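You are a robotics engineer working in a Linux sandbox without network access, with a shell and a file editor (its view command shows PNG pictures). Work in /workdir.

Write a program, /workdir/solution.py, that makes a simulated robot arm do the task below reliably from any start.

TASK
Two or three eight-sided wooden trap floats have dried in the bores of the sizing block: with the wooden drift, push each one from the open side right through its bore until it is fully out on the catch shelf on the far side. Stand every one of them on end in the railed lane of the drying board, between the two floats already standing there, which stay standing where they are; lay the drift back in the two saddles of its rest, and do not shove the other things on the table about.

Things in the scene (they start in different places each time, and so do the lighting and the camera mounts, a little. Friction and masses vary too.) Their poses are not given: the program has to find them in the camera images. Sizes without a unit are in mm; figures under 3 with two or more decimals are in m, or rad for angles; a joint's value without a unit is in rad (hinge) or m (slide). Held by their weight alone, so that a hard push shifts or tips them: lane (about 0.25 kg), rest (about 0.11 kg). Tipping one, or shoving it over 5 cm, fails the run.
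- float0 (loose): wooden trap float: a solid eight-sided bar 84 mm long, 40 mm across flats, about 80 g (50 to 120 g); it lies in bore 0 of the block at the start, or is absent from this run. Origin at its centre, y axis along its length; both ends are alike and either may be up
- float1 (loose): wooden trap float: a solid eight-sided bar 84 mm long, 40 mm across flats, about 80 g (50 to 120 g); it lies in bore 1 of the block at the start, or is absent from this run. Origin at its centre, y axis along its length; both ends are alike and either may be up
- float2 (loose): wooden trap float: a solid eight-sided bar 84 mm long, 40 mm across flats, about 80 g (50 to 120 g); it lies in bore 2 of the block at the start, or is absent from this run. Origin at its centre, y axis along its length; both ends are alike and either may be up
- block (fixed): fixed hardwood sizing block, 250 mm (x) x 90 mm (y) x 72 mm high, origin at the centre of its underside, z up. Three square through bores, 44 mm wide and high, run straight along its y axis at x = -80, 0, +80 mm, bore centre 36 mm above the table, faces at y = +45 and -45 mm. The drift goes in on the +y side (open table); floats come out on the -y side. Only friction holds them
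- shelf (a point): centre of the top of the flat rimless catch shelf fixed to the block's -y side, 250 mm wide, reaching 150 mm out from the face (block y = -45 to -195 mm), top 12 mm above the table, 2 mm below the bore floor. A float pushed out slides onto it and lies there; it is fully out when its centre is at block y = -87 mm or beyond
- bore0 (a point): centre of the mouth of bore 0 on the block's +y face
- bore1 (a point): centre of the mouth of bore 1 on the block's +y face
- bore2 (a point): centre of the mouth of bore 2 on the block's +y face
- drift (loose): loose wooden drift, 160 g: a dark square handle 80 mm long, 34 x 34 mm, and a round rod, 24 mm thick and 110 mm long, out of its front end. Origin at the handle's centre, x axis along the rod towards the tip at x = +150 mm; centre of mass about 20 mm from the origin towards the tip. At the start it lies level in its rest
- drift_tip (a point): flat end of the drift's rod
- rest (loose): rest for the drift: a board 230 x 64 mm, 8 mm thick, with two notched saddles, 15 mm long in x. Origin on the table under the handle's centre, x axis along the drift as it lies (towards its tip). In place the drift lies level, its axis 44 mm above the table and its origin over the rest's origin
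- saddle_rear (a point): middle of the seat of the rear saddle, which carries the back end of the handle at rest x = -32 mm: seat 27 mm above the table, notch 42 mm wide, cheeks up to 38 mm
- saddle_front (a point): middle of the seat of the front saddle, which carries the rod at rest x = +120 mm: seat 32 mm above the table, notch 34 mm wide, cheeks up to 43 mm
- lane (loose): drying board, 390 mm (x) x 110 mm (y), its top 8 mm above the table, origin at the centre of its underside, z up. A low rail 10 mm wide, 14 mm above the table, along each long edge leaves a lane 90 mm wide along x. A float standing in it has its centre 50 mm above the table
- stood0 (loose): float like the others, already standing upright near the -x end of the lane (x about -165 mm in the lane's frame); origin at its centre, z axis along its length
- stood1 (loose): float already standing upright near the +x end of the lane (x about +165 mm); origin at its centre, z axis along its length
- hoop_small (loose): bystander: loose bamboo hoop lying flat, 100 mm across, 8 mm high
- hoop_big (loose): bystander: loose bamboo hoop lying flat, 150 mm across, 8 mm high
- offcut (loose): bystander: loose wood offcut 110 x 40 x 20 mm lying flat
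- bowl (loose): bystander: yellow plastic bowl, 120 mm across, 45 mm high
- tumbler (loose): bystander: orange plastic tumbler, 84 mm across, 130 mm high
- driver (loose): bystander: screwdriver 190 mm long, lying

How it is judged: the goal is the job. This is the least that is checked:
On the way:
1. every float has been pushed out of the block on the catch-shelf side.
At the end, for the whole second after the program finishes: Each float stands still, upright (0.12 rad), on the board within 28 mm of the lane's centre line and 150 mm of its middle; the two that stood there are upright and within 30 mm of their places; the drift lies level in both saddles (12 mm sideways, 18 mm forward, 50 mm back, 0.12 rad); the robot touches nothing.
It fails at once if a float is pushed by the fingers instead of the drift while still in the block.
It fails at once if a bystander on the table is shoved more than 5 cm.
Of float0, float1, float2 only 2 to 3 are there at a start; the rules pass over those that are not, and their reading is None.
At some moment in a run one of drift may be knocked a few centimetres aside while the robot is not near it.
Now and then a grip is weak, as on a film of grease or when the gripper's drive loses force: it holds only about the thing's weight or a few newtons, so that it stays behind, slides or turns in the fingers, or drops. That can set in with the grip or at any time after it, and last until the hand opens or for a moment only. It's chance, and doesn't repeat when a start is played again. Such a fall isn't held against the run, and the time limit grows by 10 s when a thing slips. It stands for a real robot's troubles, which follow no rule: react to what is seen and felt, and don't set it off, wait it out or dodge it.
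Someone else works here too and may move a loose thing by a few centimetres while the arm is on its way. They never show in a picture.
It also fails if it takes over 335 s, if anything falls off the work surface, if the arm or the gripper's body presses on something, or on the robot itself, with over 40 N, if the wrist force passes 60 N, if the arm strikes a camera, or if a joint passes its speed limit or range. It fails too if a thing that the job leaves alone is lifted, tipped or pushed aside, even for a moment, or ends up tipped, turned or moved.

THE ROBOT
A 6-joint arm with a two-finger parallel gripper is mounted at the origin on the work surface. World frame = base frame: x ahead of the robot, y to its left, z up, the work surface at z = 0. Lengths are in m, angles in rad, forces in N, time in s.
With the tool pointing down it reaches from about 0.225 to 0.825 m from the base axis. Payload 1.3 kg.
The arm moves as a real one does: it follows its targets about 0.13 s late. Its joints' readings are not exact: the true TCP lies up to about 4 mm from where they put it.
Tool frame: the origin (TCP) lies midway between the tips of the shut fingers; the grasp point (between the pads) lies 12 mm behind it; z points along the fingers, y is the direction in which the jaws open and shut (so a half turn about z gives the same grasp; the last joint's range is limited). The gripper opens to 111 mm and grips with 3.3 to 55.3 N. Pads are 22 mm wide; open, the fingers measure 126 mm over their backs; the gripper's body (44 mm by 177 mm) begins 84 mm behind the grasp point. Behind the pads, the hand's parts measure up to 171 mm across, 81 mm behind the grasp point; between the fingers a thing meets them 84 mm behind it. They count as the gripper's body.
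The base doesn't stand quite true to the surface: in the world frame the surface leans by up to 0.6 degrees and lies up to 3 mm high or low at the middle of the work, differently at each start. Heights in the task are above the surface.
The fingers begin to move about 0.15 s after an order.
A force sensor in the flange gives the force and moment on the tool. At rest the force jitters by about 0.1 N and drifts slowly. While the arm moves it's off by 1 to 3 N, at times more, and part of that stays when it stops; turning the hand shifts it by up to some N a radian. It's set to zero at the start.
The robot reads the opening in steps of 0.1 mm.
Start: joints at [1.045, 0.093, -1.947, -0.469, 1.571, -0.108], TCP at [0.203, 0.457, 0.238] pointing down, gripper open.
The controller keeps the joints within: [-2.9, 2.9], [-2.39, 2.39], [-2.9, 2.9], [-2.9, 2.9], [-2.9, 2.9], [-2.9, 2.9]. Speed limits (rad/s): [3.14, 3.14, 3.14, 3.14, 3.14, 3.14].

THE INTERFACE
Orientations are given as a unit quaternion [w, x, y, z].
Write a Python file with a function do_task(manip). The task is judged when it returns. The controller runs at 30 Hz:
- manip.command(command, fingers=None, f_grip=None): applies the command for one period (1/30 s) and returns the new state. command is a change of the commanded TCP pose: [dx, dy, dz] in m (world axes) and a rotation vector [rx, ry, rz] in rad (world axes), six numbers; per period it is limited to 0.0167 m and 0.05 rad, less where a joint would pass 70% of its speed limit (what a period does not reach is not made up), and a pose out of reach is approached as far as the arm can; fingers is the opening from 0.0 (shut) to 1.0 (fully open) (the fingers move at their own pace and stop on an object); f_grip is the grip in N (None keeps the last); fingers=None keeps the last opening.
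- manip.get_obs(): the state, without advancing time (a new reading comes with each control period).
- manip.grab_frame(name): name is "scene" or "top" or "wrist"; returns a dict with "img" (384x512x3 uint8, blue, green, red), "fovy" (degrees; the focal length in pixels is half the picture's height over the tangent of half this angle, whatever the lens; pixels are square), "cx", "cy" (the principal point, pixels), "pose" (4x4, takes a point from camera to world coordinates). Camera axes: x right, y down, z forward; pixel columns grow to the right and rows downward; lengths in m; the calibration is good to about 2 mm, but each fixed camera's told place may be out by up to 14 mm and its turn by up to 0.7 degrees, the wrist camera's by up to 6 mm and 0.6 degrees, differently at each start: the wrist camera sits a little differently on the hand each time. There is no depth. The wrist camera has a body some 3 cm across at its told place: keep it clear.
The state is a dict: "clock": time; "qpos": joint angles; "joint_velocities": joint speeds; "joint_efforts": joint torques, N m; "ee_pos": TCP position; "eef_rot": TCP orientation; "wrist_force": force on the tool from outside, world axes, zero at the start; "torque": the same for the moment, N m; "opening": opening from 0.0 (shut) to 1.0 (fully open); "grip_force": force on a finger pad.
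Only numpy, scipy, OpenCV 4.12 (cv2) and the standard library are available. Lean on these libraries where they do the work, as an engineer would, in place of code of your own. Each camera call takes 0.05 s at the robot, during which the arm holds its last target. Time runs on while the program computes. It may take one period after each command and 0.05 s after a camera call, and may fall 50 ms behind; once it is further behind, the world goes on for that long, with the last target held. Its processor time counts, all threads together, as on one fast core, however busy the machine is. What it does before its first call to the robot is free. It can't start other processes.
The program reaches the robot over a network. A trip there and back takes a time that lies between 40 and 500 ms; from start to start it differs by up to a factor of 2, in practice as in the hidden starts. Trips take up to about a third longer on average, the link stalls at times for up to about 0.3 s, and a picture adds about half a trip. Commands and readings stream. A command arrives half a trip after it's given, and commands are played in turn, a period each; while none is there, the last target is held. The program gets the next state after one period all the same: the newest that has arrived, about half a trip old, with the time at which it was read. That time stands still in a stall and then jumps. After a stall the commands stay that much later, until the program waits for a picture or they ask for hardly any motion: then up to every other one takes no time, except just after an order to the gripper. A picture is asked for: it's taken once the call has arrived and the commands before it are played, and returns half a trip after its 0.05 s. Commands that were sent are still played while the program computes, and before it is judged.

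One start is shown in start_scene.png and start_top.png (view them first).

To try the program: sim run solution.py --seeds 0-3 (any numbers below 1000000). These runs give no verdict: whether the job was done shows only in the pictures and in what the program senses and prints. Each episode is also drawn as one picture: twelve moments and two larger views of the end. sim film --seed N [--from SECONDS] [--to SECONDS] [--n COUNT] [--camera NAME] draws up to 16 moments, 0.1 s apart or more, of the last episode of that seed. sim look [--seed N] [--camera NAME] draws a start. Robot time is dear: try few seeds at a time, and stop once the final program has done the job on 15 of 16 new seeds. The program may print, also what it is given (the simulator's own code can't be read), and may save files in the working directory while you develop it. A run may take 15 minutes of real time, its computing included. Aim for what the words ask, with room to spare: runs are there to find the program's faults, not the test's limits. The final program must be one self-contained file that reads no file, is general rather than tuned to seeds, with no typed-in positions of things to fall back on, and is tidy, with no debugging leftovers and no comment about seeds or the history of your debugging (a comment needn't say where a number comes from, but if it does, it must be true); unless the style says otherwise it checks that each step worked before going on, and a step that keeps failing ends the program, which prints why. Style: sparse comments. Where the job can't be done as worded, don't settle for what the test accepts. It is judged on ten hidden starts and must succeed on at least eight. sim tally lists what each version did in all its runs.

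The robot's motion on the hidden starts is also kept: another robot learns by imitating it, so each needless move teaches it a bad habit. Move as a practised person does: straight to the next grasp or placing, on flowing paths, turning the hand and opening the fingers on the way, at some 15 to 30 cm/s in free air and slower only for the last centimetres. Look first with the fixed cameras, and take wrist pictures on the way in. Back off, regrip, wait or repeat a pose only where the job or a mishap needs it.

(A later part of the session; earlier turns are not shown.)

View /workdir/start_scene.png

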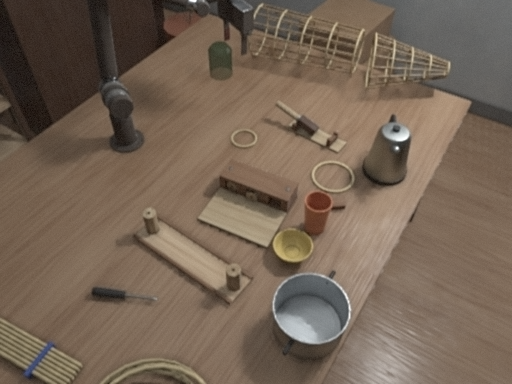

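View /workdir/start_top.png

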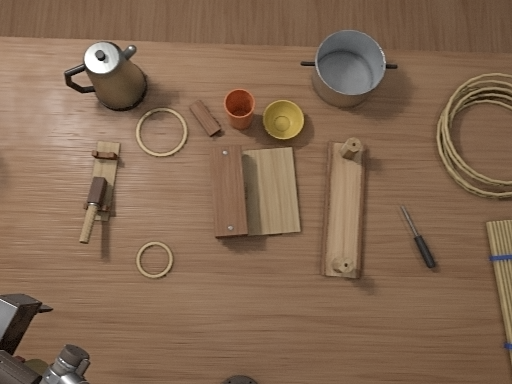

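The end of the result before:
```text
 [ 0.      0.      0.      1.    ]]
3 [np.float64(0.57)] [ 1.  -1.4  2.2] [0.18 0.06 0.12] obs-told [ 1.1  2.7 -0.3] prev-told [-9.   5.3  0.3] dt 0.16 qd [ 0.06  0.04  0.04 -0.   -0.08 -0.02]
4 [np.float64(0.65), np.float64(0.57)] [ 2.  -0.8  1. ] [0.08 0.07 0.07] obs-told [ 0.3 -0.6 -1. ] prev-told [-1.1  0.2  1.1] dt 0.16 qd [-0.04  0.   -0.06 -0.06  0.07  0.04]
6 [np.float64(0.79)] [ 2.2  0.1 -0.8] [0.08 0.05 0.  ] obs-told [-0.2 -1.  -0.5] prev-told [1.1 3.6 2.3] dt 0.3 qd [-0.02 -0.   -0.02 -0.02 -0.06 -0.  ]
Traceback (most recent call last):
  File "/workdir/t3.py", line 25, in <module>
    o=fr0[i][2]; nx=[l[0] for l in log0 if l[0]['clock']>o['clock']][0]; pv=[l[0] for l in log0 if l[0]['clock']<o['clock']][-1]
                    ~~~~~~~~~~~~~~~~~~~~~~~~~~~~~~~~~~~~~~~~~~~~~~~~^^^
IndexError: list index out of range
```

```bash
cd /workdir; sed -i "s/nx=\[l.*\]\[0\]; pv/pv/" t3.py; python3 t3.py | tail -1; python3 trace.py 0 2.3 7.6 3
```

```text
8 [np.float64(0.51)] [ 1.8 -0.1 -2.6] [0.13 0.02 0.06] obs-told [-0.2  0.2 -0. ] prev-told [0.4 5.7 0.1] dt 0.35 qd [ 0.  0.  0. -0. -0. -0.]
2.33 p [464.3 362.8 203.9] e [-45.3  15.5   6.1] r [ 4.7  1.3 -1.3] F [-1.   0.6 -4.4] M [ 0.31  0.12 -0.02] tau [-1.8 -0.9 -0.4] w 111.0 g 0
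2.43 p [489.5 354.  200.5] e [-40.7  14.1   5.4] r [ 4.2  1.2 -1.2] F [-1.3 -0.6 -4.9] M [ 0.32  0.14 -0.01] tau [-1.6 -1.  -0.4] w 111.0 g 0
2.53 p [512.8 345.3 197. ] e [-27.8   9.1   3.4] r [ 2.8  0.9 -0.8] F [-3.7 -1.4 -4.2] M [ 0.35  0.16 -0.01] tau [-1.6 -1.  -0.6] w 111.0 g 0
2.63 p [530.8 336.4 194.4] e [-11.8   1.    1. ] r [ 1.3  0.6 -0.7] F [-0.9 -1.6 -5.3] M [0.39 0.13 0.01] tau [-1.6 -0.9 -0.5] w 111.0 g 0
2.89 p [540.2 337.1 193.8] e [-2.4  1.5  0.5] r [0.1 0.1 0.2] F [-1.2 -2.4 -4.8] M [ 0.37  0.15 -0.01] tau [ 0.3 -1.  -0.5] w 111.0 g 0
3.00 p [540.5 337.7 193.6] e [-2.3  1.3  1.5] r [-0.5  0.2  1.6] F [-1.3 -2.4 -5.2] M [ 0.39  0.15 -0.02] tau [-1.2 -1.  -0.5] w 111.0 g 0
3.09 p [541.9 336.6 193.1] e [-1.5 -2.   4.5] r [-1.9  0.5  4.7] F [-1.  -0.9 -5. ] M [ 0.38  0.16 -0.02] tau [-1.5 -1.  -0.2] w 103.5 g 0
3.19 p [541.7 339.2 190.6] e [-2.5 -2.9  7.1] r [-3.1  0.8  7.9] F [-1.1 -2.6 -4.4] M [ 0.34  0.14 -0.01] tau [-1.8 -0.8 -0.4] w 88.7 g 0
3.29 p [541.3 343.8 186.2] e [-3.7 -1.9  8.2] r [-3.7  1.   9.5] F [-0.9 -1.4 -4.8] M [ 0.36  0.12 -0.02] tau [-3.1 -0.9 -0.2] w 72.9 g 0
3.39 p [542.8 346.2 181.2] e [-3.2 -3.   8.4] r [-3.9  1.   9.8] F [-0.5 -1.9 -3.8] M [0.32 0.04 0.02] tau [-1.6 -0.8 -0.2] w 63.5 g 0
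3.49 p [543.7 349.8 175.7] e [-3.5 -2.9  8.3] r [-3.9  1.   9.8] F [ 0.6 -0.7 -4.3] M [0.3  0.01 0.01] tau [-2.  -0.8 -0.2] w 62.1 g 0
3.59 p [544.9 352.8 170.7] e [-3.6 -3.3  8.5] r [-4.1  1.  10.1] F [ 1.8 -1.1 -3.8] M [ 0.28 -0.09  0.02] tau [-1.9 -1.  -0.1] w 62.0 g 0
3.69 p [545.7 356.  165.5] e [-4.1 -3.6  8.6] r [-4.2  1.1 10.2] F [ 2.3 -2.4 -3.2] M [ 0.21 -0.11  0.03] tau [-1.9 -2.2 -0.1] w 62.0 g 0
3.80 p [546.4 359.1 159.3] e [-4.6 -4.   7.6] r [-4.2  1.2  9.7] F [ 3.5 -3.  -2.4] M [ 0.14 -0.17  0.02] tau [-1.8 -2.8  0.1] w 62.0 g 0
3.90 p [548.5 363.1 155. ] e [-3.8 -3.5  8.5] r [-4.1  1.   9.7] F [ 3.9 -3.5 -3.9] M [ 0.11 -0.19  0.03] tau [-1.8 -3.  -0.1] w 62.0 g 0
4.00 p [552.4 368.  153.3] e [-1.1 -2.1 12. ] r [-3.9  0.6  9.6] F [ 3.6 -2.4 -1.9] M [ 0.06 -0.23  0.02] tau [-1.6 -2.6  0. ] w 62.0 g 0
4.09 p [553.7 371.1 148.5] e [-1.1 -2.4 12.5] r [-4.2  0.6 10.1] F [ 5.2 -3.9 -1.8] M [ 0.01 -0.25  0.01] tau [-1.7 -2.9 -0. ] w 62.0 g 0
4.19 p [555.1 374.5 142.9] e [-0.9 -2.4 12.1] r [-4.2  0.6 10.1] F [ 5.9 -5.3 -1.4] M [-0.06 -0.28  0.  ] tau [-1.8 -2.8  0.1] w 62.0 g 0
4.29 p [556.3 377.8 136.3] e [-1.  -2.6 10.7] r [-4.3  0.8 10. ] F [ 5.7 -5.1 -1.4] M [-0.13 -0.3  -0.02] tau [-1.7 -2.8  0.1] w 62.0 g 0
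4.39 p [557.6 381.1 129.6] e [-0.9 -2.4  8.7] r [-4.1  0.8  9.3] F [ 5.6 -5.3 -1.4] M [-0.17 -0.3  -0.03] tau [-1.8 -3.   0.2] w 62.0 g 0
4.49 p [559.3 382.8 123.1] e [ 0.2 -2.5  5. ] r [-3.5  0.5  6.6] F [ 6.7 -6.2 -1.3] M [-0.24 -0.3  -0.05] tau [-1.6 -3.1  0.1] w 62.0 g 0
4.59 p [561.  383.3 118.4] e [ 1.7 -2.5  0.9] r [-2.3  0.   3. ] F [ 6.7 -7.5 -1.6] M [-0.3  -0.29 -0.05] tau [-1.6 -3.1  0.2] w 62.0 g 0
4.95 p [560.8 383.4 114. ] e [ 1.5 -2.3 -3.4] r [-0.4  0.1 -0.2] F [ 6.8 -7.5 -1.8] M [-0.34 -0.28 -0.08] tau [-0.2 -3.1  0.3] w 62.0 g 0
5.05 p [559.8 385.1 115.4] e [ 0.2 -0.8 -0.1] r [-0.2 -0.4 -0.3] F [ 6.7 -8.1 -0.9] M [-0.32 -0.3  -0.07] tau [ 0.2 -3.   0.3] w 62.0 g 0
5.16 p [558.6 387.  115.8] e [-2.4  0.2  8.2] r [ 0.1 -2.  -1. ] F [ 5.8 -8.4 -1.4] M [-0.31 -0.31 -0.07] tau [-1.  -1.   0.2] w 62.0 g 0
5.25 p [556.4 388.7 114.7] e [-7.   0.6 20.8] r [ 0.4 -4.1 -1.9] F [ 5.9 -9.7 -0.6] M [-0.36 -0.25 -0.07] tau [-1.7 -0.9  0.3] w 62.0 g 0
5.35 p [558.4 391.5 107.4] e [-7.   1.8 29.2] r [ 0.6 -5.2 -2.3] F [ 6.5 -7.1  0.8] M [-0.28 -0.29 -0.06] tau [-2.3 -0.8  0.2] w 62.0 g 0
5.45 p [561.  391.6  92.6] e [-3.9  0.8 29.8] r [ 0.4 -4.2 -1.9] F [ 6.  -6.9 -1.1] M [-0.28 -0.37 -0.04] tau [-1.5 -1.   0.3] w 62.0 g 0
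5.55 p [562.8 392.1  77.3] e [ 1.   0.7 28.6] r [ 0.2 -2.3 -0.9] F [ 6.6 -5.8 -0.5] M [-0.24 -0.4  -0.04] tau [-1.6 -0.9  0.3] w 62.0 g 0
5.66 p [562.1 391.1  60.6] e [ 3.6 -0.7 22.8] r [ 0.1 -0.8 -0.3] F [ 7.5 -6.6 -1.8] M [-0.27 -0.44 -0.02] tau [-0.7 -2.6  0.3] w 62.0 g 0
5.75 p [562.  390.8  49.1] e [ 5.4 -1.1 17.1] r [ 0.1 -0.4 -0.2] F [ 6.6 -6.8 -2.4] M [-0.25 -0.41 -0.03] tau [ 0.8 -3.   0.2] w 62.0 g 0
5.85 p [561.5 390.9  40.8] e [ 5.5 -1.1 10.7] r [ 0.2 -0.4 -0.2] F [ 6.6 -6.7 -2.6] M [-0.26 -0.4  -0.02] tau [ 2.1 -2.8  0.3] w 62.0 g 0
5.95 p [558.8 390.2  33.7] e [ 2.8 -1.8  3.8] r [ 0.  -0.2 -0.2] F [ 6.9 -7.3 -3. ] M [-0.3  -0.42 -0.01] tau [ 1.7 -3.1  0.3] w 62.0 g 0
6.05 p [558.  391.   31.9] e [ 2. -1.  2.] r [ 0.1 -0.2 -0.1] F [ 6.  -6.6 -2.4] M [-0.27 -0.39 -0.01] tau [ 1.5 -2.9  0.2] w 62.0 g 0
6.15 p [557.1 391.7  31.1] e [ 1.1 -0.3  1.2] r [ 0.1 -0.1 -0. ] F [ 6.5 -6.5 -2.7] M [-0.27 -0.42 -0.03] tau [ 1.6 -2.9  0.2] w 61.7 g 0
6.25 p [556.3 392.3  30.6] e [0.3 0.3 0.7] r [ 0.  -0.1  0. ] F [ 6.3 -7.  -2.8] M [-0.29 -0.41 -0.01] tau [ 1.6 -2.9  0.3] w 51.0 g 0
6.35 p [555.7 392.6  30.3] e [-0.3  0.6  0.4] r [-0.1 -0.1  0.1] F [ 6.9 -7.4 -2.8] M [-0.34 -0.48  0.01] tau [ 1.6 -2.7  0.2] w 35.7 g 0
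6.45 p [555.5 393.1  30.3] e [-0.5  1.1  0.4] r [ 0.  -0.1  0.1] F [ 6.8 -6.9 -2.3] M [-0.27 -0.49 -0.02] tau [ 1.5 -2.7  0.2] w 33.8 g 45
6.55 p [555.5 393.1  30.3] e [-0.5  1.1  0.1] r [ 0.  -0.1  0.1] F [ 6.7 -7.1 -2.2] M [-0.27 -0.46 -0.01] tau [ 1.1 -2.8  0.2] w 33.8 g 45
6.65 p [555.5 393.1  30.3] e [-0.5  1.1 -3.5] r [ 0.  -0.1  0.1] F [ 6.6 -6.9 -2.4] M [-0.26 -0.46 -0.03] tau [ 0.8 -2.4  0.2] w 33.8 g 45
6.75 p [555.5 393.1  30.3] e [ -0.5   1.1 -13.8] r [ 0.  -0.   0.1] F [ 7.3 -6.5 -2. ] M [-0.23 -0.55 -0.04] tau [ 0.5 -0.8  0.2] w 33.8 g 45
6.85 p [552.7 391.3  30.7] e [ -3.3  -0.7 -28.5] r [-0.3  0.6  0.2] F [ 7.9 -6.3 -3.2] M [-0.21 -0.61 -0.03] tau [ 0.1 -0.9  0.2] w 33.8 g 45
6.95 p [548.5 389.1  37.3] e [ -7.1  -2.2 -36.3] r [-0.8  1.4 -0.5] F [ 4.6 -7.6 -5.8] M [-0.35 -0.5   0.02] tau [-0.2 -1.4  0.2] w 33.8 g 45
7.06 p [552.3 391.7  59.5] e [ -1.4   3.4 -22.8] r [-0.7  1.1 -3.2] F [ 5.7 -6.3 -3.2] M [-0.23 -0.51 -0.02] tau [-0.4 -0.9  0. ] w 33.8 g 45
7.16 p [553.7 391.3  76.2] e [ 3.6  8.6 -8.5] r [-0.9  1.3 -6.8] F [ 6.4 -5.6 -2.1] M [-0.27 -0.45 -0.03] tau [ 0.1 -1.1 -0. ] w 33.8 g 45
7.25 p [553.5 388.6  85. ] e [ 7.5 12.5  0.2] r [-1.1  1.5 -9.5] F [ 5.6 -6.  -4.5] M [-0.25 -0.44 -0.02] tau [ 0.9 -2.8 -0.1] w 33.8 g 45
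7.35 p [550.1 382.4  87. ] e [ 8.2 12.9  2.2] r [ -1.3   1.7 -10.4] F [ 6.9 -5.1 -2.8] M [-0.22 -0.47 -0.02] tau [ 1.7 -3.  -0. ] w 33.8 g 45
7.45 p [545.7 375.5  86.6] e [ 8.1 12.7  1.8] r [ -1.3   1.8 -10.5] F [ 5.6 -3.7 -4.1] M [-0.17 -0.45 -0.02] tau [ 1.6 -3.1 -0.1] w 33.8 g 45
7.55 p [541.7 369.1  86.9] e [ 8.2 12.8  2.1] r [ -1.2   1.8 -10.4] F [ 5.7 -2.5 -3.5] M [-0.08 -0.4  -0.03] tau [ 1.6 -3.1 -0.1] w 33.8 g 45
```

```bash
cd /workdir; python3 -c "
from util import *
im=cv2.imread('pics/part_0_0.png')
T=[im[r*225+20:r*225+140,c*300+90:c*300+220] for r in range(3) for c in range(4)]
cv2.imwrite('m.png',grid([cv2.resize(t,None,fx=3.6,fy=3.6,interpolation=cv2.INTER_CUBIC) for t in T],4))"
```

View /workdir/m.png

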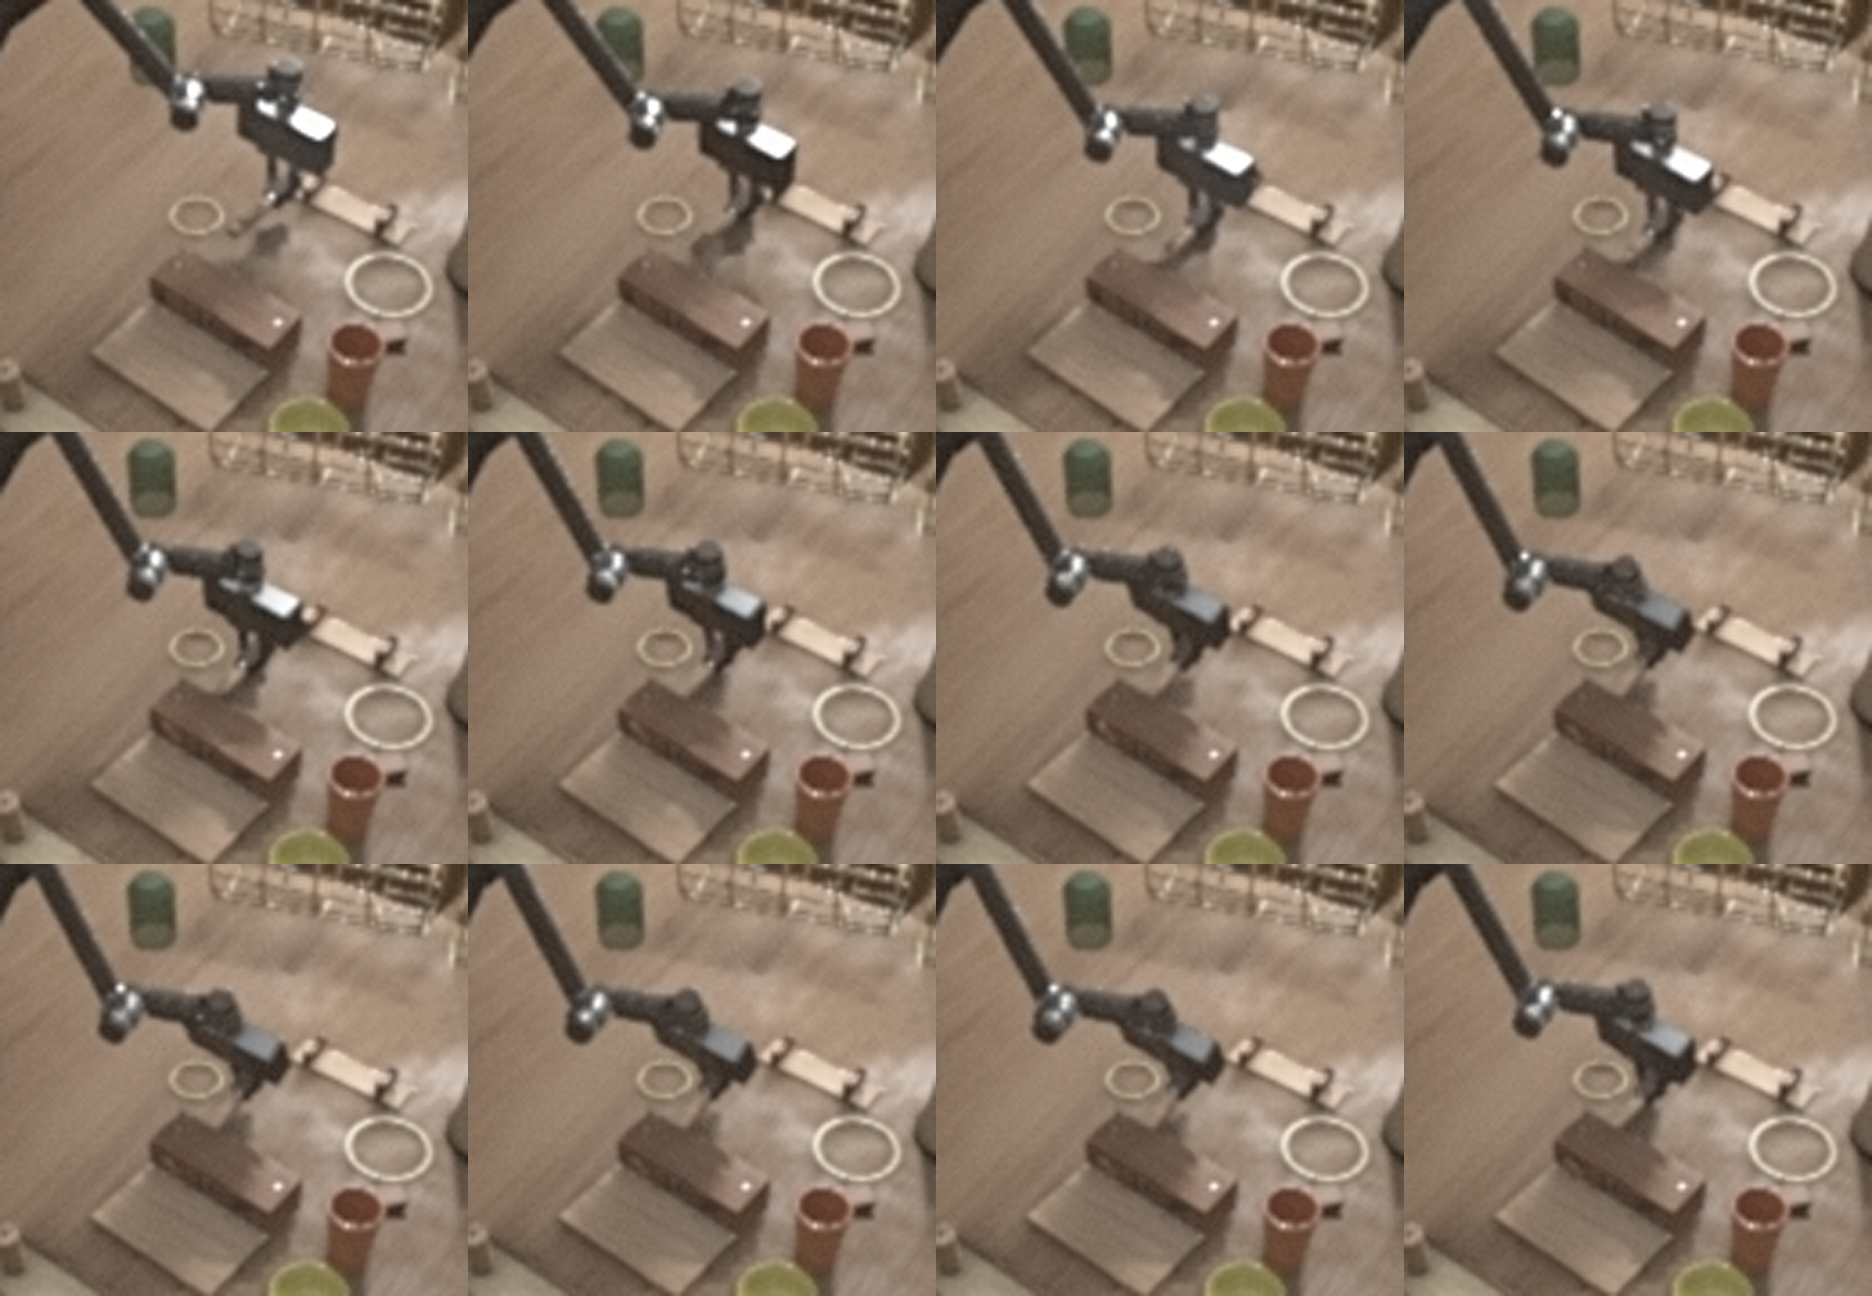

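```bash
cd /workdir; python3 - <<'E'
from ed import sub
def between(f,a,b,new):
    s=open(f).read(); i=s.index(a); j=s.index(b,i) if b else len(s); open(f,'w').write(s[:i]+new+s[j:])
A,B='src/a_geom.py','src/b_vision.py'
between(A,'def drift_shape','def finger_shape','''def drift_shape():
    handle = np.vstack([box(*[(-h, h) for h in np.add((38.5, 15.5, 15.5), 1.5 * axis)]) for axis in (X, Y, Z)])
    shape = Shape()
    for part in (handle, bar(15, 12, 0, (40, 45.5)), bar(12.1, 12, 0, (45.5, 150))):
        shape.solid(part, outline_only=True)
    keel = np.r_[box(np.arange(-40, 41), (-11, 11), [-17]), box(np.arange(41, 151), [0], [-12])]
    shape.keel, shape.balance = keel * MM, .02
    return shape.tone(box((-30, -10, 10, 30), (-7, 7), [17]), -.5).tone(box((58, 80, 100, 120, 140), [0], [12]), .5)


def float_shape():
    shape = Shape().solid(bar(20 / np.cos(np.pi / 8), 8, 0, (-42, 42)))
    for side in (-1, 1):
        shape.mark(ring(4.7, 6, 0, 42 * side), side * X)
        shape.tone(ring(13, 4, 0, 42 * side), .25).tone(ring(1, 2, 0, 42 * side), -.25)
    shape.keel, shape.balance = box(np.arange(-42, 43, 2), (-6, 6), [-20]) * MM, 0
    return shape.tone(box((-30, 0, 30), (-5, 5), [20]), .4)


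''')
sub('a',"""darker (-) than the table
""","""darker (-) than the table
        self.keel = self.balance = None     # points of the underside it lies on, and x of its centre of mass
""")
between(B,'def facing_edges','class World','''def facing_edges(shape, eye, creases=False):
    left, right = shape.edges[:, 2], shape.edges[:, 3]
    facing = np.einsum("eij,ej->ei", shape.edges[:, 2:], unit(eye - shape.edges[:, :2].mean(1)))
    shallow = np.abs((left * right).sum(1) - .75) < .2
    outline_only = shape.outline_only | (shallow & (not creases))
    return shape.edges[np.where(outline_only, (facing > 0).sum(1) == 1, facing.max(1) > .05)]


''')
sub('b',"""        edges = np.vstack([apply(view @ T, facing_edges(shape, apply(inv(T), camera[:3, 3]))[:, :2]) for shape, T in parts])
""","""        close = picture.camera == "wrist"
        edges = np.vstack([apply(view @ T, facing_edges(shape, apply(inv(T), camera[:3, 3]), close)[:, :2])
                           for shape, T in parts])
""")
sub('b',"""        piece = 22 if picture.camera == "wrist" else 11
        points, spans = cut(edges, np.where(length > 2.5, np.ceil(length / piece), 0).clip(0, 24).astype(int))
""","""        points, spans = cut(edges, np.where(length > 1.5, np.ceil(length / (20 if close else 10)), 0).clip(0, 24).astype(int))
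""")
sub('b',"""            base = A @ y
""","""            worth = np.concatenate([np.linalg.norm(p[1], axis=1) / 3 for p in pieces]).clip(0, 1)
            base = A @ y
""")
sub('b',"self.best_shift(score, A","self.best_shift(score * worth[:, None] / worth.mean(), A")
sub('b',"weight = match /","weight = worth * match /")
sub('b',"match.sum() / (len(match) + 3)","match @ worth / (worth.sum() + 2)")
sub('b',"HAND_ERROR = spread(1.8, .2)","HAND_ERROR = spread(2, .2)")
sub('b',"np.sqrt(1.02 - keep ** 2)","np.sqrt(1 - keep ** 2)")
sub('b',"keep = np.exp(-distance / 1.5 - angle / 8)","keep = .96 * np.exp(-distance / 1.5 - angle / 8)")
between(B,'    def choose',None,'''    def choose(self, name, shape, guesses, sigma, pictures, least, parent="table", keep=False):
        """Fit a thing from each guess, and with `keep` from its present pose, and adopt the best. Returns its merit, or 0."""
        before = best = self.save()
        top, tried = least, []
        for guess in [None] * keep + list(guesses):
            self.restore(before)
            if guess is not None:
                if any(d < .006 and a < 5 * DEG for d, a in (gap(guess, T) for T in tried)):
                    continue
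                self.put(name, parent, guess, sigma, shape)
            merit = self.fit(name, pictures) + TONE_WEIGHT * self.tone(name, pictures)
            if guess is None:
                merit += .04
            else:
                tried.append(self.local[name])
            if merit > top:
                top, best = merit, self.save()
        self.restore(best)
        return 0 if best is before else top

    def settled(self, shape, T):
        """The pose in which a long thing near T (table frame) would lie still on what is under it."""
        yaw, pitch = heading(T[:3, 0]), -np.arcsin(T[2, 0])
        T = at(*T[:3, 3], yaw=yaw, pitch=pitch)
        tilts = np.linspace(-.35, .35, 281)
        for _ in range(3):
            keel = apply(T, shape.keel)
            ground = np.zeros(len(keel))
            for name in ("block", "lane", "rest"):
                points = apply(inv(self.local[name]), keel)
                for planes in self.shape[name].planes:
                    top, sides = -planes[planes[:, 2].argmax(), 3], planes[np.abs(planes[:, 2]) < .5]
                    under = ((points @ sides[:, :3].T + sides[:, 3]) < 0).all(1) & (top < keel[:, 2] + .018)
                    ground[under] = np.maximum(ground[under], top)
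            rise = (ground - keel[:, 2] + np.outer(tilts, shape.keel[:, 0] - shape.balance)).max(1)
            best = rise.argmin()
            pitch += tilts[best]
            T = at(*T[:3, 3] + Z * (rise[best] + tilts[best] * shape.balance), yaw=yaw, pitch=pitch)
        return T
''')
sub('d',"TURN_RATE = 1.15\nBUMP = 22.","TURN_RATE = 1.3\nBUMP = 13.")
sub('d',"        self.resting_force = np.zeros(3)\n","")
sub('d',"""            T = pose(points[0][:3, 3] + share @ slides, R)
            turning = gap(self.target, T)[1]
            self.step(T, **gripper)
            gripper = {}
""","""            facing = self.obs["eef_rot"]
            self.step(pose(points[0][:3, 3] + share @ slides, R), **gripper)
            gripper = {}
            turned = 2 * np.arccos(min(abs(np.dot(facing, self.obs["eef_rot"])), 1))
""")
sub('d',"min(turning * 3, .1)","min(turned * 4, 1)")
E
cat > src/e_task.py <<'E'


# ---------------------------------------------------------------- the job

ATTEMPTS = 6
FIXED = ("top", "scene")
DRIFT_GRIP, FLOAT_GRIP = 45., 30.
OPENING = .064
STANDOFF, PUSHED = .085, -.058      # block y of the drift's tip before and after a push
FULLY_OUT = -.087
UPRIGHT = at(pitch=-np.pi / 2)
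DOWN = at(roll=np.pi)
ON_TABLE = spread((5, 5, 0), (0, 0, 3))
SETTLED = spread((4, 4, .6), (1, .5, 3))
TUMBLED = spread((5, 5, 5), (7, 6, 4))
STANDING = spread((.5, 4, 4), (12, .5, .5))


def in_fingers(slide, pivot):
    """A gripped thing can only slide along the pads and pivot about the jaws' axis."""
    return spread((slide, .3, slide), (.3, pivot, .3))


class Job:
    def __init__(self, manip):
        self.arm = Arm(manip)
        self.first = {camera: self.arm.picture(camera) for camera in FIXED}
        self.world = World(list(self.first.values()))
        self.floats, self.bores = [], {}

    def run(self):
        self.survey()
        self.inspect_bores()
        self.repeat("push the floats out", self.push_all)
        self.repeat("lay the drift in its rest", self.lay_drift)
        for name in self.floats:
            self.repeat(f"stand {name} in the lane", self.stand, name)
        self.repeat("leave everything in place", self.put_right)

    @staticmethod
    def repeat(what, step, *args):
        for _ in range(ATTEMPTS):
            trouble = step(*args)
            if not trouble:
                return
            print(f"{what}: {trouble}")
        raise Failure(f"could not {what}: {trouble}")

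    def move(self, *legs, **options):
        hand, tcp = self.world.pose("hand"), self.world.tcp
        self.arm.error = pose(hand[:3, 3] - tcp[:3, 3], hand[:3, :3] @ tcp[:3, :3].T)
        return self.arm.move(*legs, **options)

    # -------- seeing

    def look(self, *cameras):
        pictures = [self.arm.picture(camera) for camera in cameras]
        self.world.hand_moved(pictures[-1].tcp)
        return pictures

    def survey(self):
        world, pictures = self.world, list(self.first.values())

        def need(name, shape, guesses, sigma):
            if not world.choose(name, shape, guesses, sigma, pictures, .35):
                raise Failure(f"cannot find the {name}")

        if world.fit("hand", self.look("wrist"), least=.35) < .35:
            print("the fingers are not clear in the wrist picture: using the told camera mount")
        workspace = (.52, 0), (.42, .70), .005
        rough = spread((15, 15, 0), (0, 0, 3))
        overhead = Overhead(world, pictures[:1], *workspace)
        need("lane", LANE, overhead.search(LANE, [at()], np.arange(0, 180, 3) * DEG, 3, .05), rough)
        overhead.exclude("lane")
        guesses = overhead.search(BLOCK, [at()], np.arange(0, 360, 4) * DEG, 4, .045)
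        need("block", BLOCK, guesses + [guesses[0] @ at(y=-.24, yaw=np.pi)], rough)
        for name, x in (("stood0", -.165), ("stood1", .165)):
            world.put(name, "lane", at(x, 0, BOARD_TOP + FLOAT_HALF) @ UPRIGHT, 2 * STANDING, FLOAT)
            guesses = [shifted(world.local[name], y * Y) for y in (-.014, 0, .014)]
            world.choose(name, FLOAT, guesses, STANDING, pictures, .3, "lane")
        world.loosen("lane", ON_TABLE)
        world.fit("lane", pictures, least=.3)
        overhead = Overhead(world, pictures, *workspace, taken=("lane", "block"))
        guesses = overhead.search(DRIFT, [at(z=.04, pitch=-9 * DEG)], np.arange(0, 360, 6) * DEG, 3, .025)
        need("drift", DRIFT, guesses, spread((8, 8, 5), (1, 7, 4)))
        drift = world.local["drift"]
        world.put("drift", "table", drift, TUMBLED)
        overhead = Overhead(world, pictures, drift[:2, 3], (.28, .28), .004)
        guesses = overhead.search(REST, [at()], np.arange(0, 360, 4) * DEG, 3, .035)
        under = at(*drift[:2, 3], yaw=heading(drift[:3, 0]))
        need("rest", REST, guesses + [under, under @ at(yaw=np.pi)], spread((8, 6, 0), (0, 0, 3)))
        world.fit("drift", pictures)
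        self.settle("drift", pictures, .06, 0.)

    def settle(self, name, pictures, least, merit):
        """Prefer the pose in which the thing would lie still, if the pictures agree with it."""
        world = self.world
        for _ in range(2):
            T = world.local[name]
            still = world.settled(world.shape[name], T)
            if abs(still[2, 3] - T[2, 3]) > .015 or still[:3, 0] @ T[:3, 0] < .97:
                return
            if not world.choose(name, world.shape[name], [still], SETTLED, pictures, max(least, merit - .08)):
                return

    def track(self, name, pictures, least=.35):
        """Measure a thing that lies where it was last seen, or a few centimetres from there."""
        world = self.world
        T, shape = world.relative(name, "table"), world.shape[name]
        size = np.linalg.norm(shape.edges[:, 0], axis=1).max()
        cell = .0025 if shape is FLOAT else .004
        overhead = Overhead(world, pictures, T[:2, 3], (size + .075,) * 2, cell)
        postures = [shifted(T, -T[:3, 3] * [1, 1, 0])]
        if shape is DRIFT:
            postures += [at(z=z, yaw=heading(T[:3, 0])) for z in (.02, .04)]
        guesses = overhead.search(shape, postures, np.arange(-9, 10) * min(2 * cell / size, 6 * DEG), 3, size / 4)
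        standing = shape is FLOAT and abs(T[2, 0]) > .9
        sigma = ON_TABLE if shape.keel is None else STANDING if standing else TUMBLED
        if world.parent[name] != "table":
            world.put(name, "table", T, sigma)
        world.loosen(name, sigma * .3)
        merit = world.choose(name, shape, guesses, sigma, pictures, least, keep=True)
        if merit and sigma is TUMBLED:
            self.settle(name, pictures, least, merit)
        return merit

    def find(self, name):
        """Search the fixed cameras' view for a thing that has been dropped or knocked away."""
        world = self.world
        near, shape = world.relative(name, "table")[:3, 3], world.shape[name]
        world.forget(name)
        self.stand_back(near)
        pictures = self.look(*FIXED)
        if name == "drift":
            overhead = Overhead(world, pictures, near[:2], (.42, .42), .004, taken=["lane"])
            postures = [at(z=.02), at(z=.04), at(z=.036, pitch=-15 * DEG)]
            guesses = overhead.search(shape, postures, np.arange(0, 360, 6) * DEG, 8, .025)
        else:
            overhead = Overhead(world, pictures, near[:2], (.32, .32), .003, before=self.first)
            postures = [at(z=FLOAT_RADIUS + .002), at(z=FLOAT_RADIUS + SHELF_TOP), at(z=FLOAT_HALF + BOARD_TOP) @ UPRIGHT]
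            guesses = overhead.search(shape, postures, np.arange(0, 180, 7.5) * DEG, 20, .02)
            others = [world.relative(n, "table")[:3, 3] for n, s in world.shape.items() if s is FLOAT]
            guesses = [T for T in guesses if np.linalg.norm(T[:3, 3] - others, axis=1).min() > .03][:8]
        if not world.choose(name, shape, guesses, TUMBLED, pictures, .35):
            raise Failure(f"cannot find {name} after it was lost")

    def stand_back(self, spot):
        """Lift the hand out of the fixed cameras' view of a spot."""
        here = self.arm.goal
        up = shifted(here, Z * max(.16 - here[2, 3], 0))
        bearing = heading(spot) + .35
        away = at(.33 * np.cos(bearing), .33 * np.sin(bearing), .22, yaw=bearing + 45 * DEG) @ DOWN
        self.move((up, BRISK), *self.route(away, .16, start=up), width=OPENING)

    def inspect_bores(self):
        """Glance at the open face on the way to the drift, to see which bores hold a float."""
        world = self.world
        block = world.pose("block")
        mouth = apply(block, (0, BLOCK_FACE, BORE_HEIGHT))
        T = pose(apply(block, (-.09, .31, .20)), self.arm.goal[:3, :3])
        for _ in range(8):
            camera = T @ CAMERA_MOUNT
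            sight = camera[:3, :3] @ unit(np.array([-.06, .16, 1]))
            T[:3, :3] = turn(.6 * np.cross(sight, unit(mouth - camera[:3, 3]))) @ T[:3, :3]
        self.move((T, FAST))
        pictures = self.look("wrist")
        if world.fit("block", pictures, least=.3) < .3:
            raise Failure("the block is not where the fixed cameras showed it")
        self.bores = {f"float{i}": BORES[i] for i in self.full_bores(pictures[0])}
        self.floats = list(self.bores)

    def full_bores(self, picture):
        def colour(x, y, z):
            return self.world.read(apply(self.world.pose("block"), box(x, [y], z)), picture, picture.colour).mean(0)

        rel = np.linspace(-.012, .012, 5)
        wall = np.mean([colour([x - .008, x, x + .008], BLOCK_FACE, BORE_HEIGHT + rel) for x in (-.04, .04)], axis=0)
        difference = np.array([colour(x + rel, BLOCK_FACE, BORE_HEIGHT + rel) - wall for x in BORES])
        print("bores", difference.round(2).ravel())
        paler = difference[:, 2] + .3 * difference[:, 0]
        return [i for i in range(3) if paler[i] > .04 or i != paler.argmin()]

    def held(self, name, pictures):
        """Measure how a thing sits in the fingers."""
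        world = self.world
        T, pads = world.local[name], at(z=-.012)
        world.loosen(name, in_fingers(1, .4))
        slid = [T @ at(x) for x in (-.012, .012)]
        if world.choose(name, world.shape[name], slid, in_fingers(7, 4), pictures, .45, "hand", keep=True):
            return True
        turned = [pads @ at(pitch=angle * DEG) @ inv(pads) @ T @ at(x) for angle in range(-75, 76, 15) for x in (-.015, .015)]
        return world.choose(name, world.shape[name], turned, in_fingers(8, 7), pictures, .45, "hand")

    # -------- planning

    def clearance(self, T, opening, ignore):
        """Least distance from the open fingers, the palm and the camera to the table and the things on it."""
        world = self.world
        finger = box((-.011, 0, .011), (opening / 2, opening / 2 + .008), np.linspace(-.09, 0, 8))
        palm = box((-.022, .022), np.linspace(-.088, .088, 8), (-.094, -.13, -.17))
        camera = CAMERA_MOUNT[:3, 3] + box(*[(-.018, .018)] * 3)
        points = apply(T, np.r_[finger, finger * [1, -1, 1], palm, camera])
        least = apply(inv(world.pose("table")), points)[:, 2].min()
        for name, shape in world.shape.items():
            if name != ignore:
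                local = apply(inv(world.pose(name)), points)
                least = min(least, *((local @ planes[:, :3].T + planes[:, 3]).max(1).min() for planes in shape.planes))
        return least

    @staticmethod
    def joints(T):
        bearing = heading(T[:3, 3])
        return solve_joints(T, [bearing, .4, -1.8, -.6, np.pi / 2, wrap(bearing - heading(T[:3, 0]))])

    def cheapest(self, options, opening, ignore, usable=lambda T: True):
        """Of (hand pose, penalty) options, the reachable one that best combines a short way with room to spare."""
        here, best, lowest = self.arm.goal, None, 3.5
        for cost, T in sorted(((penalty + .3 * gap(here, T)[1], T) for T, penalty in options), key=lambda o: o[0]):
            if cost < lowest:
                cost += 250 * max(.004 - self.clearance(T, opening, ignore), 0)
            if cost < lowest and all(self.joints(shifted(T, z * Z)) is not None for z in (0, .1)) and usable(T):
                best, lowest = T, cost
        if best is None:
            raise Failure(f"no room or reach for the hand at {ignore}")
        return best

    def route(self, goal, height, start=None):
        """Legs to a pose, over `height` on the way, turning the way round that the last joint allows."""
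        start = self.arm.goal if start is None else start
        a, b = self.joints(start), self.joints(goal)
        if b is None:
            raise Failure("a pose on the way is out of reach")
        turned = rotvec(goal[:3, :3] @ start[:3, :3].T)
        legs = []
        for share in (.2, .4, .6, .8):
            p = start[:3, 3] + share * (goal[:3, 3] - start[:3, 3])
            p[2] = max(p[2], height)
            if a is not None and abs(a[5] - b[5]) > 2.3:
                R = link_frames(a + share * (b - a))[-1][:3, :3]
            else:
                R = turn(share * turned) @ start[:3, :3]
            legs.append((pose(p, R), FAST))
        return legs + [(goal, FAST)]

    def lift(self, height):
        here = self.arm.goal
        rise = max(height - here[2, 3], 0)
        return [(shifted(here, Z * min(rise, .012)), SLOW), (shifted(here, Z * rise), BRISK)]

    # -------- picking up and putting down

    def pick(self, name, plan, view, force, thickness):
        """Fetch a thing, measuring it once more from `view` above the grasp. Returns what went wrong, if anything."""
        world = self.world
        height = .115
        for _ in range(4):
            planned = plan()
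            hover = view(planned)
            if not self.move(*self.route(hover, height), width=OPENING):
                self.move(*self.lift(.16))
                return "the hand met something on the way"
            pictures = self.look("wrist")
            if name == "drift" and gap(world.pose("rest"), hover)[0] < .2:
                self.track("rest", pictures)
            if not self.track(name, pictures):
                self.find(name)
                continue
            grasp = plan()
            distance, angle = gap(planned, grasp)
            if distance < .05 and angle < .6:
                break
            height = .1
        else:
            return "it is never where it was last seen"
        if not self.move((grasp @ at(z=-.045), BRISK), (grasp @ at(z=-.02), BRISK), (grasp, SLOW), limit=8):
            self.move((hover, BRISK))
            return "the fingers met something"
        if abs(self.arm.fingers(0, force) - thickness) > .005:
            self.arm.fingers(OPENING)
            self.move((hover, BRISK))
            return "the fingers did not close on it"
        T = inv(grasp) @ world.pose(name)
        x = unit(T[:3, 0] * [1, 0, 1])
        up = np.cross(x, Y) * -np.sign(np.cross(x, Y)[2])
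        world.put(name, "hand", pose(T[:3, 3] * [1, 0, 1], np.c_[x, np.cross(up, x), up]), in_fingers(2, .7))

    def hand_for(self, name, T):
        return T @ inv(self.world.local[name])

    def lower(self, hand, holding):
        """Bring a held thing down onto its support. False if it dropped or was stopped short."""
        down = self.move((shifted(hand, .028 * Z), BRISK), (shifted(hand, .008 * Z), SLOW), (hand, CREEP),
                         limit=6, holding=holding)
        return down or (self.arm.width > holding and self.arm.goal[2, 3] - hand[2, 3] < .005)

    def let_go(self, name, sigma):
        world = self.world
        world.put(name, "table", inv(world.pose("table")) @ self.arm.goal @ world.local[name], sigma)
        self.arm.fingers(OPENING)

    def mishap(self, name, spot, trouble):
        """After a slip: set the thing down on a free spot if it is still held, and find out where it lies."""
        world = self.world
        if self.arm.width > .015:
            hand = self.hand_for(name, spot)
            if hand[2, 2] > -.5 or self.joints(hand) is None or self.clearance(hand, OPENING, name) < .002:
                hand = pose(spot[:3, 3] + .005 * Z, (at(yaw=heading(self.arm.goal[:3, 0])) @ DOWN)[:3, :3])
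            above = shifted(hand, .04 * Z)
            self.move(*self.route(above, above[2, 3]), holding=.015)
            self.lower(hand, .015)
        self.let_go(name, TUMBLED)
        self.move((self.arm.goal @ at(z=-.06), BRISK))
        if not (abs(world.local[name][2, 3] - spot[2, 3]) < .012 and self.track(name, self.look("wrist"), .5)):
            self.find(name)
        return trouble

    # -------- the drift

    def bore_pose(self, x, tip_y, lift=0.):
        """The drift's pose when it points into a bore."""
        return self.world.pose("block") @ at(x, tip_y + DRIFT_TIP, BORE_HEIGHT + lift, yaw=-np.pi / 2)

    def drift_grasp(self):
        def usable(hand):
            uses = [self.bore_pose(x, STANDOFF) for x in self.bores.values()] + [self.world.pose("rest") @ at(z=DRIFT_HEIGHT)]
            return all(self.joints(T @ inv(drift) @ hand) is not None for T in uses)

        drift = max((self.world.pose("drift") @ at(roll=k * np.pi / 2) for k in range(4)), key=lambda T: T[2, 2])
        options = [(drift @ at(x, 0, -depth, yaw=yaw) @ DOWN, 20 * abs(x - .005) + 30 * (.009 - depth) + (yaw == 0) * .2)
                   for x in (.005, -.005, .015, -.015) for depth in (.009, .003) for yaw in (np.pi, 0)]
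        return self.cheapest(options, OPENING, "drift", usable)

    def fetch_drift(self):
        if self.world.parent["drift"] != "hand":
            return self.pick("drift", self.drift_grasp, lambda T: T @ at(-.03, 0, -.115), DRIFT_GRIP, HANDLE_WIDTH)

    def withdraw(self):
        """A leg that pulls the drift straight out if its tip is in a bore, else legs that lift it."""
        block, here = self.world.pose("block"), self.arm.goal
        x, y, z = apply(inv(block) @ here @ self.world.local["drift"], DRIFT_TIP * X)
        if abs(x) < .12 and -.1 < y < BLOCK_FACE + .02 and z < .07:
            return [(shifted(here, block[:3, 1] * (STANDOFF - y)), BRISK)]
        return self.lift(.075)

    def carry_drift(self, goal, height):
        legs = self.withdraw()
        return self.move(*legs, *self.route(goal, height, legs[-1][0]), holding=HANDLE_WIDTH - .004)

    def drift_slipped(self, trouble):
        self.move(*self.withdraw())
        return self.mishap("drift", self.bore_pose(0, STANDOFF + .01, HANDLE_WIDTH / 2 - BORE_HEIGHT + MM), trouble)

    def drift_sits_well(self, pictures):
        if abs(self.arm.width - HANDLE_WIDTH) > .004 or not self.held("drift", pictures):
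            return False
        x, _, z = inv(self.world.local["drift"])[:3, 3]
        return -.025 < x < .024 and z < .004 and abs(self.world.local["drift"][2, 0]) < np.sin(8 * DEG)

    def push_all(self):
        world, holding = self.world, HANDLE_WIDTH - .004
        trouble = self.fetch_drift()
        if trouble:
            return trouble

        def hand(x, tip_y, lift=0.):
            return self.hand_for("drift", self.bore_pose(x, tip_y, lift))

        if not self.carry_drift(hand(next(iter(self.bores.values())), STANDOFF + .02, .003), .055):
            return self.drift_slipped("the drift dropped or met something")
        pictures = self.look("wrist")
        if not self.drift_sits_well(pictures):
            return self.drift_slipped("the drift has slipped")
        legs = []
        for name, x in list(self.bores.items()):
            legs += [(hand(x, STANDOFF), BRISK), (hand(x, BLOCK_FACE - .01), SLOW), (hand(x, PUSHED), 1.4 * SLOW)]
            if not self.move(*legs, limit=10, holding=holding):
                return self.drift_slipped("the drift dropped or jammed")
            pictures = self.look("wrist")
            if not self.drift_sits_well(pictures):
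                return self.drift_slipped("the drift slid in the fingers")
            world.fit("block", pictures, least=.35)
            if apply(world.relative("drift", "block"), DRIFT_TIP * X)[1] > PUSHED + .007:
                return self.drift_slipped("the drift did not go right through")
            T = world.local["block"] @ at(x, PUSHED - FLOAT_HALF, SHELF_TOP + FLOAT_RADIUS, yaw=np.pi / 2)
            world.put(name, "table", T, SETTLED, FLOAT)
            del self.bores[name]
            legs = self.withdraw()

    def lay_drift(self):
        world = self.world
        trouble = self.fetch_drift()
        if trouble:
            return trouble

        def hand(lift):
            return self.hand_for("drift", world.pose("rest") @ at(-.002, 0, DRIFT_HEIGHT + lift))

        if not self.carry_drift(hand(.04), .07):
            return self.drift_slipped("the drift dropped or met something")
        pictures = self.look("top", "wrist")
        if not self.drift_sits_well(pictures[1:]):
            return self.drift_slipped("the drift has slipped")
        if not self.track("rest", pictures):
            self.find("rest")
        if not self.lower(hand(0), HANDLE_WIDTH - .004):
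            return "it did not go down into the saddles"
        self.let_go("drift", spread(2, 1))
        self.move(*self.lift(.115))
        if not self.track("drift", self.look("wrist")):
            self.find("drift")
        return None if self.drift_in_place() else "it does not lie in both saddles"

    def drift_in_place(self):
        T = self.world.relative("drift", "rest")
        print("drift in rest", T[:3, 3], T[:3, 0])
        return (np.abs(T[:3, 3] - [-.004, 0, DRIFT_HEIGHT]) < [.015, .008, .006]).all() and T[0, 0] > np.cos(4.5 * DEG)

    # -------- the floats

    def float_grasp(self, name):
        """A grasp slanted towards one end, so that the hand slants as much the other way once that end is up."""
        T = self.world.pose(name)
        options = []
        for roll, end, slant, flip in product(range(8), (0, np.pi), (45, 30), (0, np.pi)):
            hand = T @ at(roll=roll * np.pi / 4) @ at(yaw=end) @ at(pitch=slant * DEG) @ at(z=-.007, yaw=flip) @ DOWN
            if hand[2, 2] < -.45 and abs(hand[2, 1]) < .38:
                options.append((hand, (slant != 45) * .8 + (hand[2, 0] < 0) * .8))
        return self.cheapest(options, OPENING, name)

    def standing_pose(self, name):
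        """Hand pose that stands the held float on the free spot of the lane nearest to its share of the row."""
        world = self.world
        lane = world.pose("lane")
        along = np.sign(lane[:3, 0] @ world.pose("block")[:3, 0])
        wanted = along * .076 * (self.floats.index(name) - (len(self.floats) - 1) / 2)
        grip = inv(world.local[name])
        if grip[0, 2] > 0:
            grip = at(yaw=np.pi) @ grip
        options = [(lane @ at(x, 0, BOARD_TOP + FLOAT_HALF, yaw=yaw) @ UPRIGHT @ grip, 10 * abs(x - wanted))
                   for x in wanted + np.arange(-18, 19) * .01 if abs(x) < .125 for yaw in (-np.pi / 2, np.pi / 2)]
        return self.cheapest(options, OPENING + .006, name)

    def float_slipped(self, name, trouble):
        world = self.world
        block = world.pose("block")
        others = np.array([world.pose(n)[:3, 3] for n, s in world.shape.items() if s is FLOAT and n != name])
        x = max(BORES, key=lambda x: np.linalg.norm(apply(block, (x, -.12, 0)) - others, axis=1).min())
        spots = [block @ at(x, -.12, SHELF_TOP + FLOAT_RADIUS + MM, yaw=yaw, roll=roll)
                 for yaw in (-np.pi / 2, np.pi / 2) for roll in (0, np.pi)]
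        spot = min(spots, key=lambda T: gap(self.hand_for(name, T), block @ at(yaw=np.pi / 2) @ DOWN)[1])
        return self.mishap(name, spot, trouble)

    def stand(self, name):
        world, holding = self.world, 2 * FLOAT_RADIUS - .006
        trouble = self.pick(name, lambda: self.float_grasp(name), lambda T: shifted(T @ at(z=-.06), .03 * Z),
                            FLOAT_GRIP, 2 * FLOAT_RADIUS)
        if trouble:
            return trouble
        legs = self.lift(.07)
        if not self.move(*legs, *self.route(shifted(self.standing_pose(name), .05 * Z), .1, legs[-1][0]), holding=holding):
            return self.float_slipped(name, "it dropped or met something")
        pictures = self.look("wrist")
        if not self.held(name, pictures):
            return self.float_slipped(name, "it has slipped")
        self.track("lane", pictures)
        if not self.lower(self.standing_pose(name), holding):
            return self.float_slipped(name, "it dropped or met something")
        self.let_go(name, STANDING)
        self.move((self.arm.goal @ at(z=-.02), SLOW), (shifted(self.arm.goal @ at(z=-.07), .02 * Z), BRISK))
        if not self.track(name, self.look("wrist")):
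            self.find(name)
        return None if self.stands_in_lane(name) else "it is not standing there"

    def stands_in_lane(self, name):
        T = self.world.relative(name, "lane")
        print(name, "in lane", T[:3, 3], T[:3, 0])
        return (np.abs(T[:3, 3] - (BOARD_TOP + FLOAT_HALF) * Z) < [.14, .022, .006]).all() and abs(T[2, 0]) > .99

    def put_right(self):
        """Check the whole job with the fixed cameras, and redo whatever has been upset."""
        pictures = self.look(*FIXED)
        for name in self.floats:
            self.track(name, pictures)
            self.stands_in_lane(name)
        self.track("rest", pictures)
        if not self.track("drift", pictures):
            self.find("drift")
        if not self.drift_in_place():
            self.repeat("lay the drift in its rest", self.lay_drift)
            return "the drift had been moved"


def do_task(manip):
    try:
        Job(manip).run()
    except Failure as failure:
        print(f"stopped: {failure}")
E
cat > t4.py <<'E'
from dbg import *
exec(build('abcde'))
class M:
    def __init__(s,d): s.d=d
    def get_obs(s): return s.d['obs']
    def grab_frame(s,n): return s.d[n]
out=[];o2=[]
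for s in range(16):
    d=load(s); t=time.process_time(); j=Job(M(d)); j.survey(); w=j.world
    T=w.relative('drift','rest')
    print(s,'%.2f'%(time.process_time()-t),T[:3,3]*1e3,np.degrees(np.arcsin(T[2,0])).round(1),np.degrees(heading(T[:3,0])).round(1),w.local['stood0'][:2,3]*1e3,w.local['stood1'][:2,3]*1e3, np.degrees(heading(w.local['rest'][:3,0])).round())
    o2.append(draw(w,j.first['scene'],d['scene']['img'],z=1.7,crop=(80,310,110,390)))
cv2.imwrite('m.png',grid(o2,4))
E
export OMP_NUM_THREADS=1 OPENBLAS_NUM_THREADS=1; python3 t4.py
```

```text
0 1.13 [ 2.6427 -1.0274 36.6241] 17.4 179.1 [-159.6597  -15.0848] [174.7704  -8.6715] -4.0
1 1.16 [ 9.6423  0.7758 35.1315] 15.4 179.5 [-165.657     9.9153] [165.8721  -4.6455] -2.0
2 1.19 [ 6.0989  0.0644 35.6214] 16.4 178.8 [-159.2822   14.4803] [163.2572   9.1897] -0.0
3 1.06 [13.4036  0.2679 34.5295] 14.6 179.4 [-164.7543    2.1615] [164.1705   7.918 ] 1.0
4 0.92 [ 3.5799 -0.0462 36.0102] 17.0 179.3 [-161.896    -5.4406] [166.5079  13.0625] -8.0
5 1.07 [21.0938  2.6152 31.47  ] 9.6 178.6 [-168.5288  -10.4734] [166.7525   7.6927] -10.0
6 1.00 [ 7.05   -1.2586 35.5215] 16.2 179.1 [-167.2387    7.2381] [163.2609   9.4865] 0.0
7 1.18 [10.9311 -0.8139 34.9337] 15.3 179.5 [-168.9405   -0.8113] [160.741    3.9909] -17.0
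8 1.20 [20.9965 -1.1992 31.4114] 9.6 178.9 [-163.8076   -5.0271] [165.9292   7.1645] -12.0
9 1.19 [11.3552 -1.8983 34.7354] 15.0 179.7 [-161.9853   17.6575] [165.7515   5.8466] -3.0
10 1.01 [ 8.1558 -3.0285 35.3043] 15.7 179.5 [-165.9946   13.3701] [162.1417   8.2059] -7.0
11 1.07 [13.7416 -1.8573 34.6445] 14.6 179.3 [-161.8005    3.0624] [163.3188   6.9646] 0.0
12 1.10 [17.1275  1.4737 34.0965] 13.9 178.3 [-162.9697    4.1273] [168.6592  -2.366 ] -9.0
13 1.05 [ 5.1566  0.9102 35.606 ] 16.6 180.0 [-165.5269    5.2283] [166.3658  14.8647] -8.0
14 1.05 [ 8.0656 -1.6994 34.9907] 15.6 -179.9 [-164.0138    6.8479] [161.3503  16.1148] -3.0
15 1.01 [ 7.8496  0.3502 35.3302] 15.9 179.5 [-159.4255   15.4186] [168.6568   4.8389] -15.0
```

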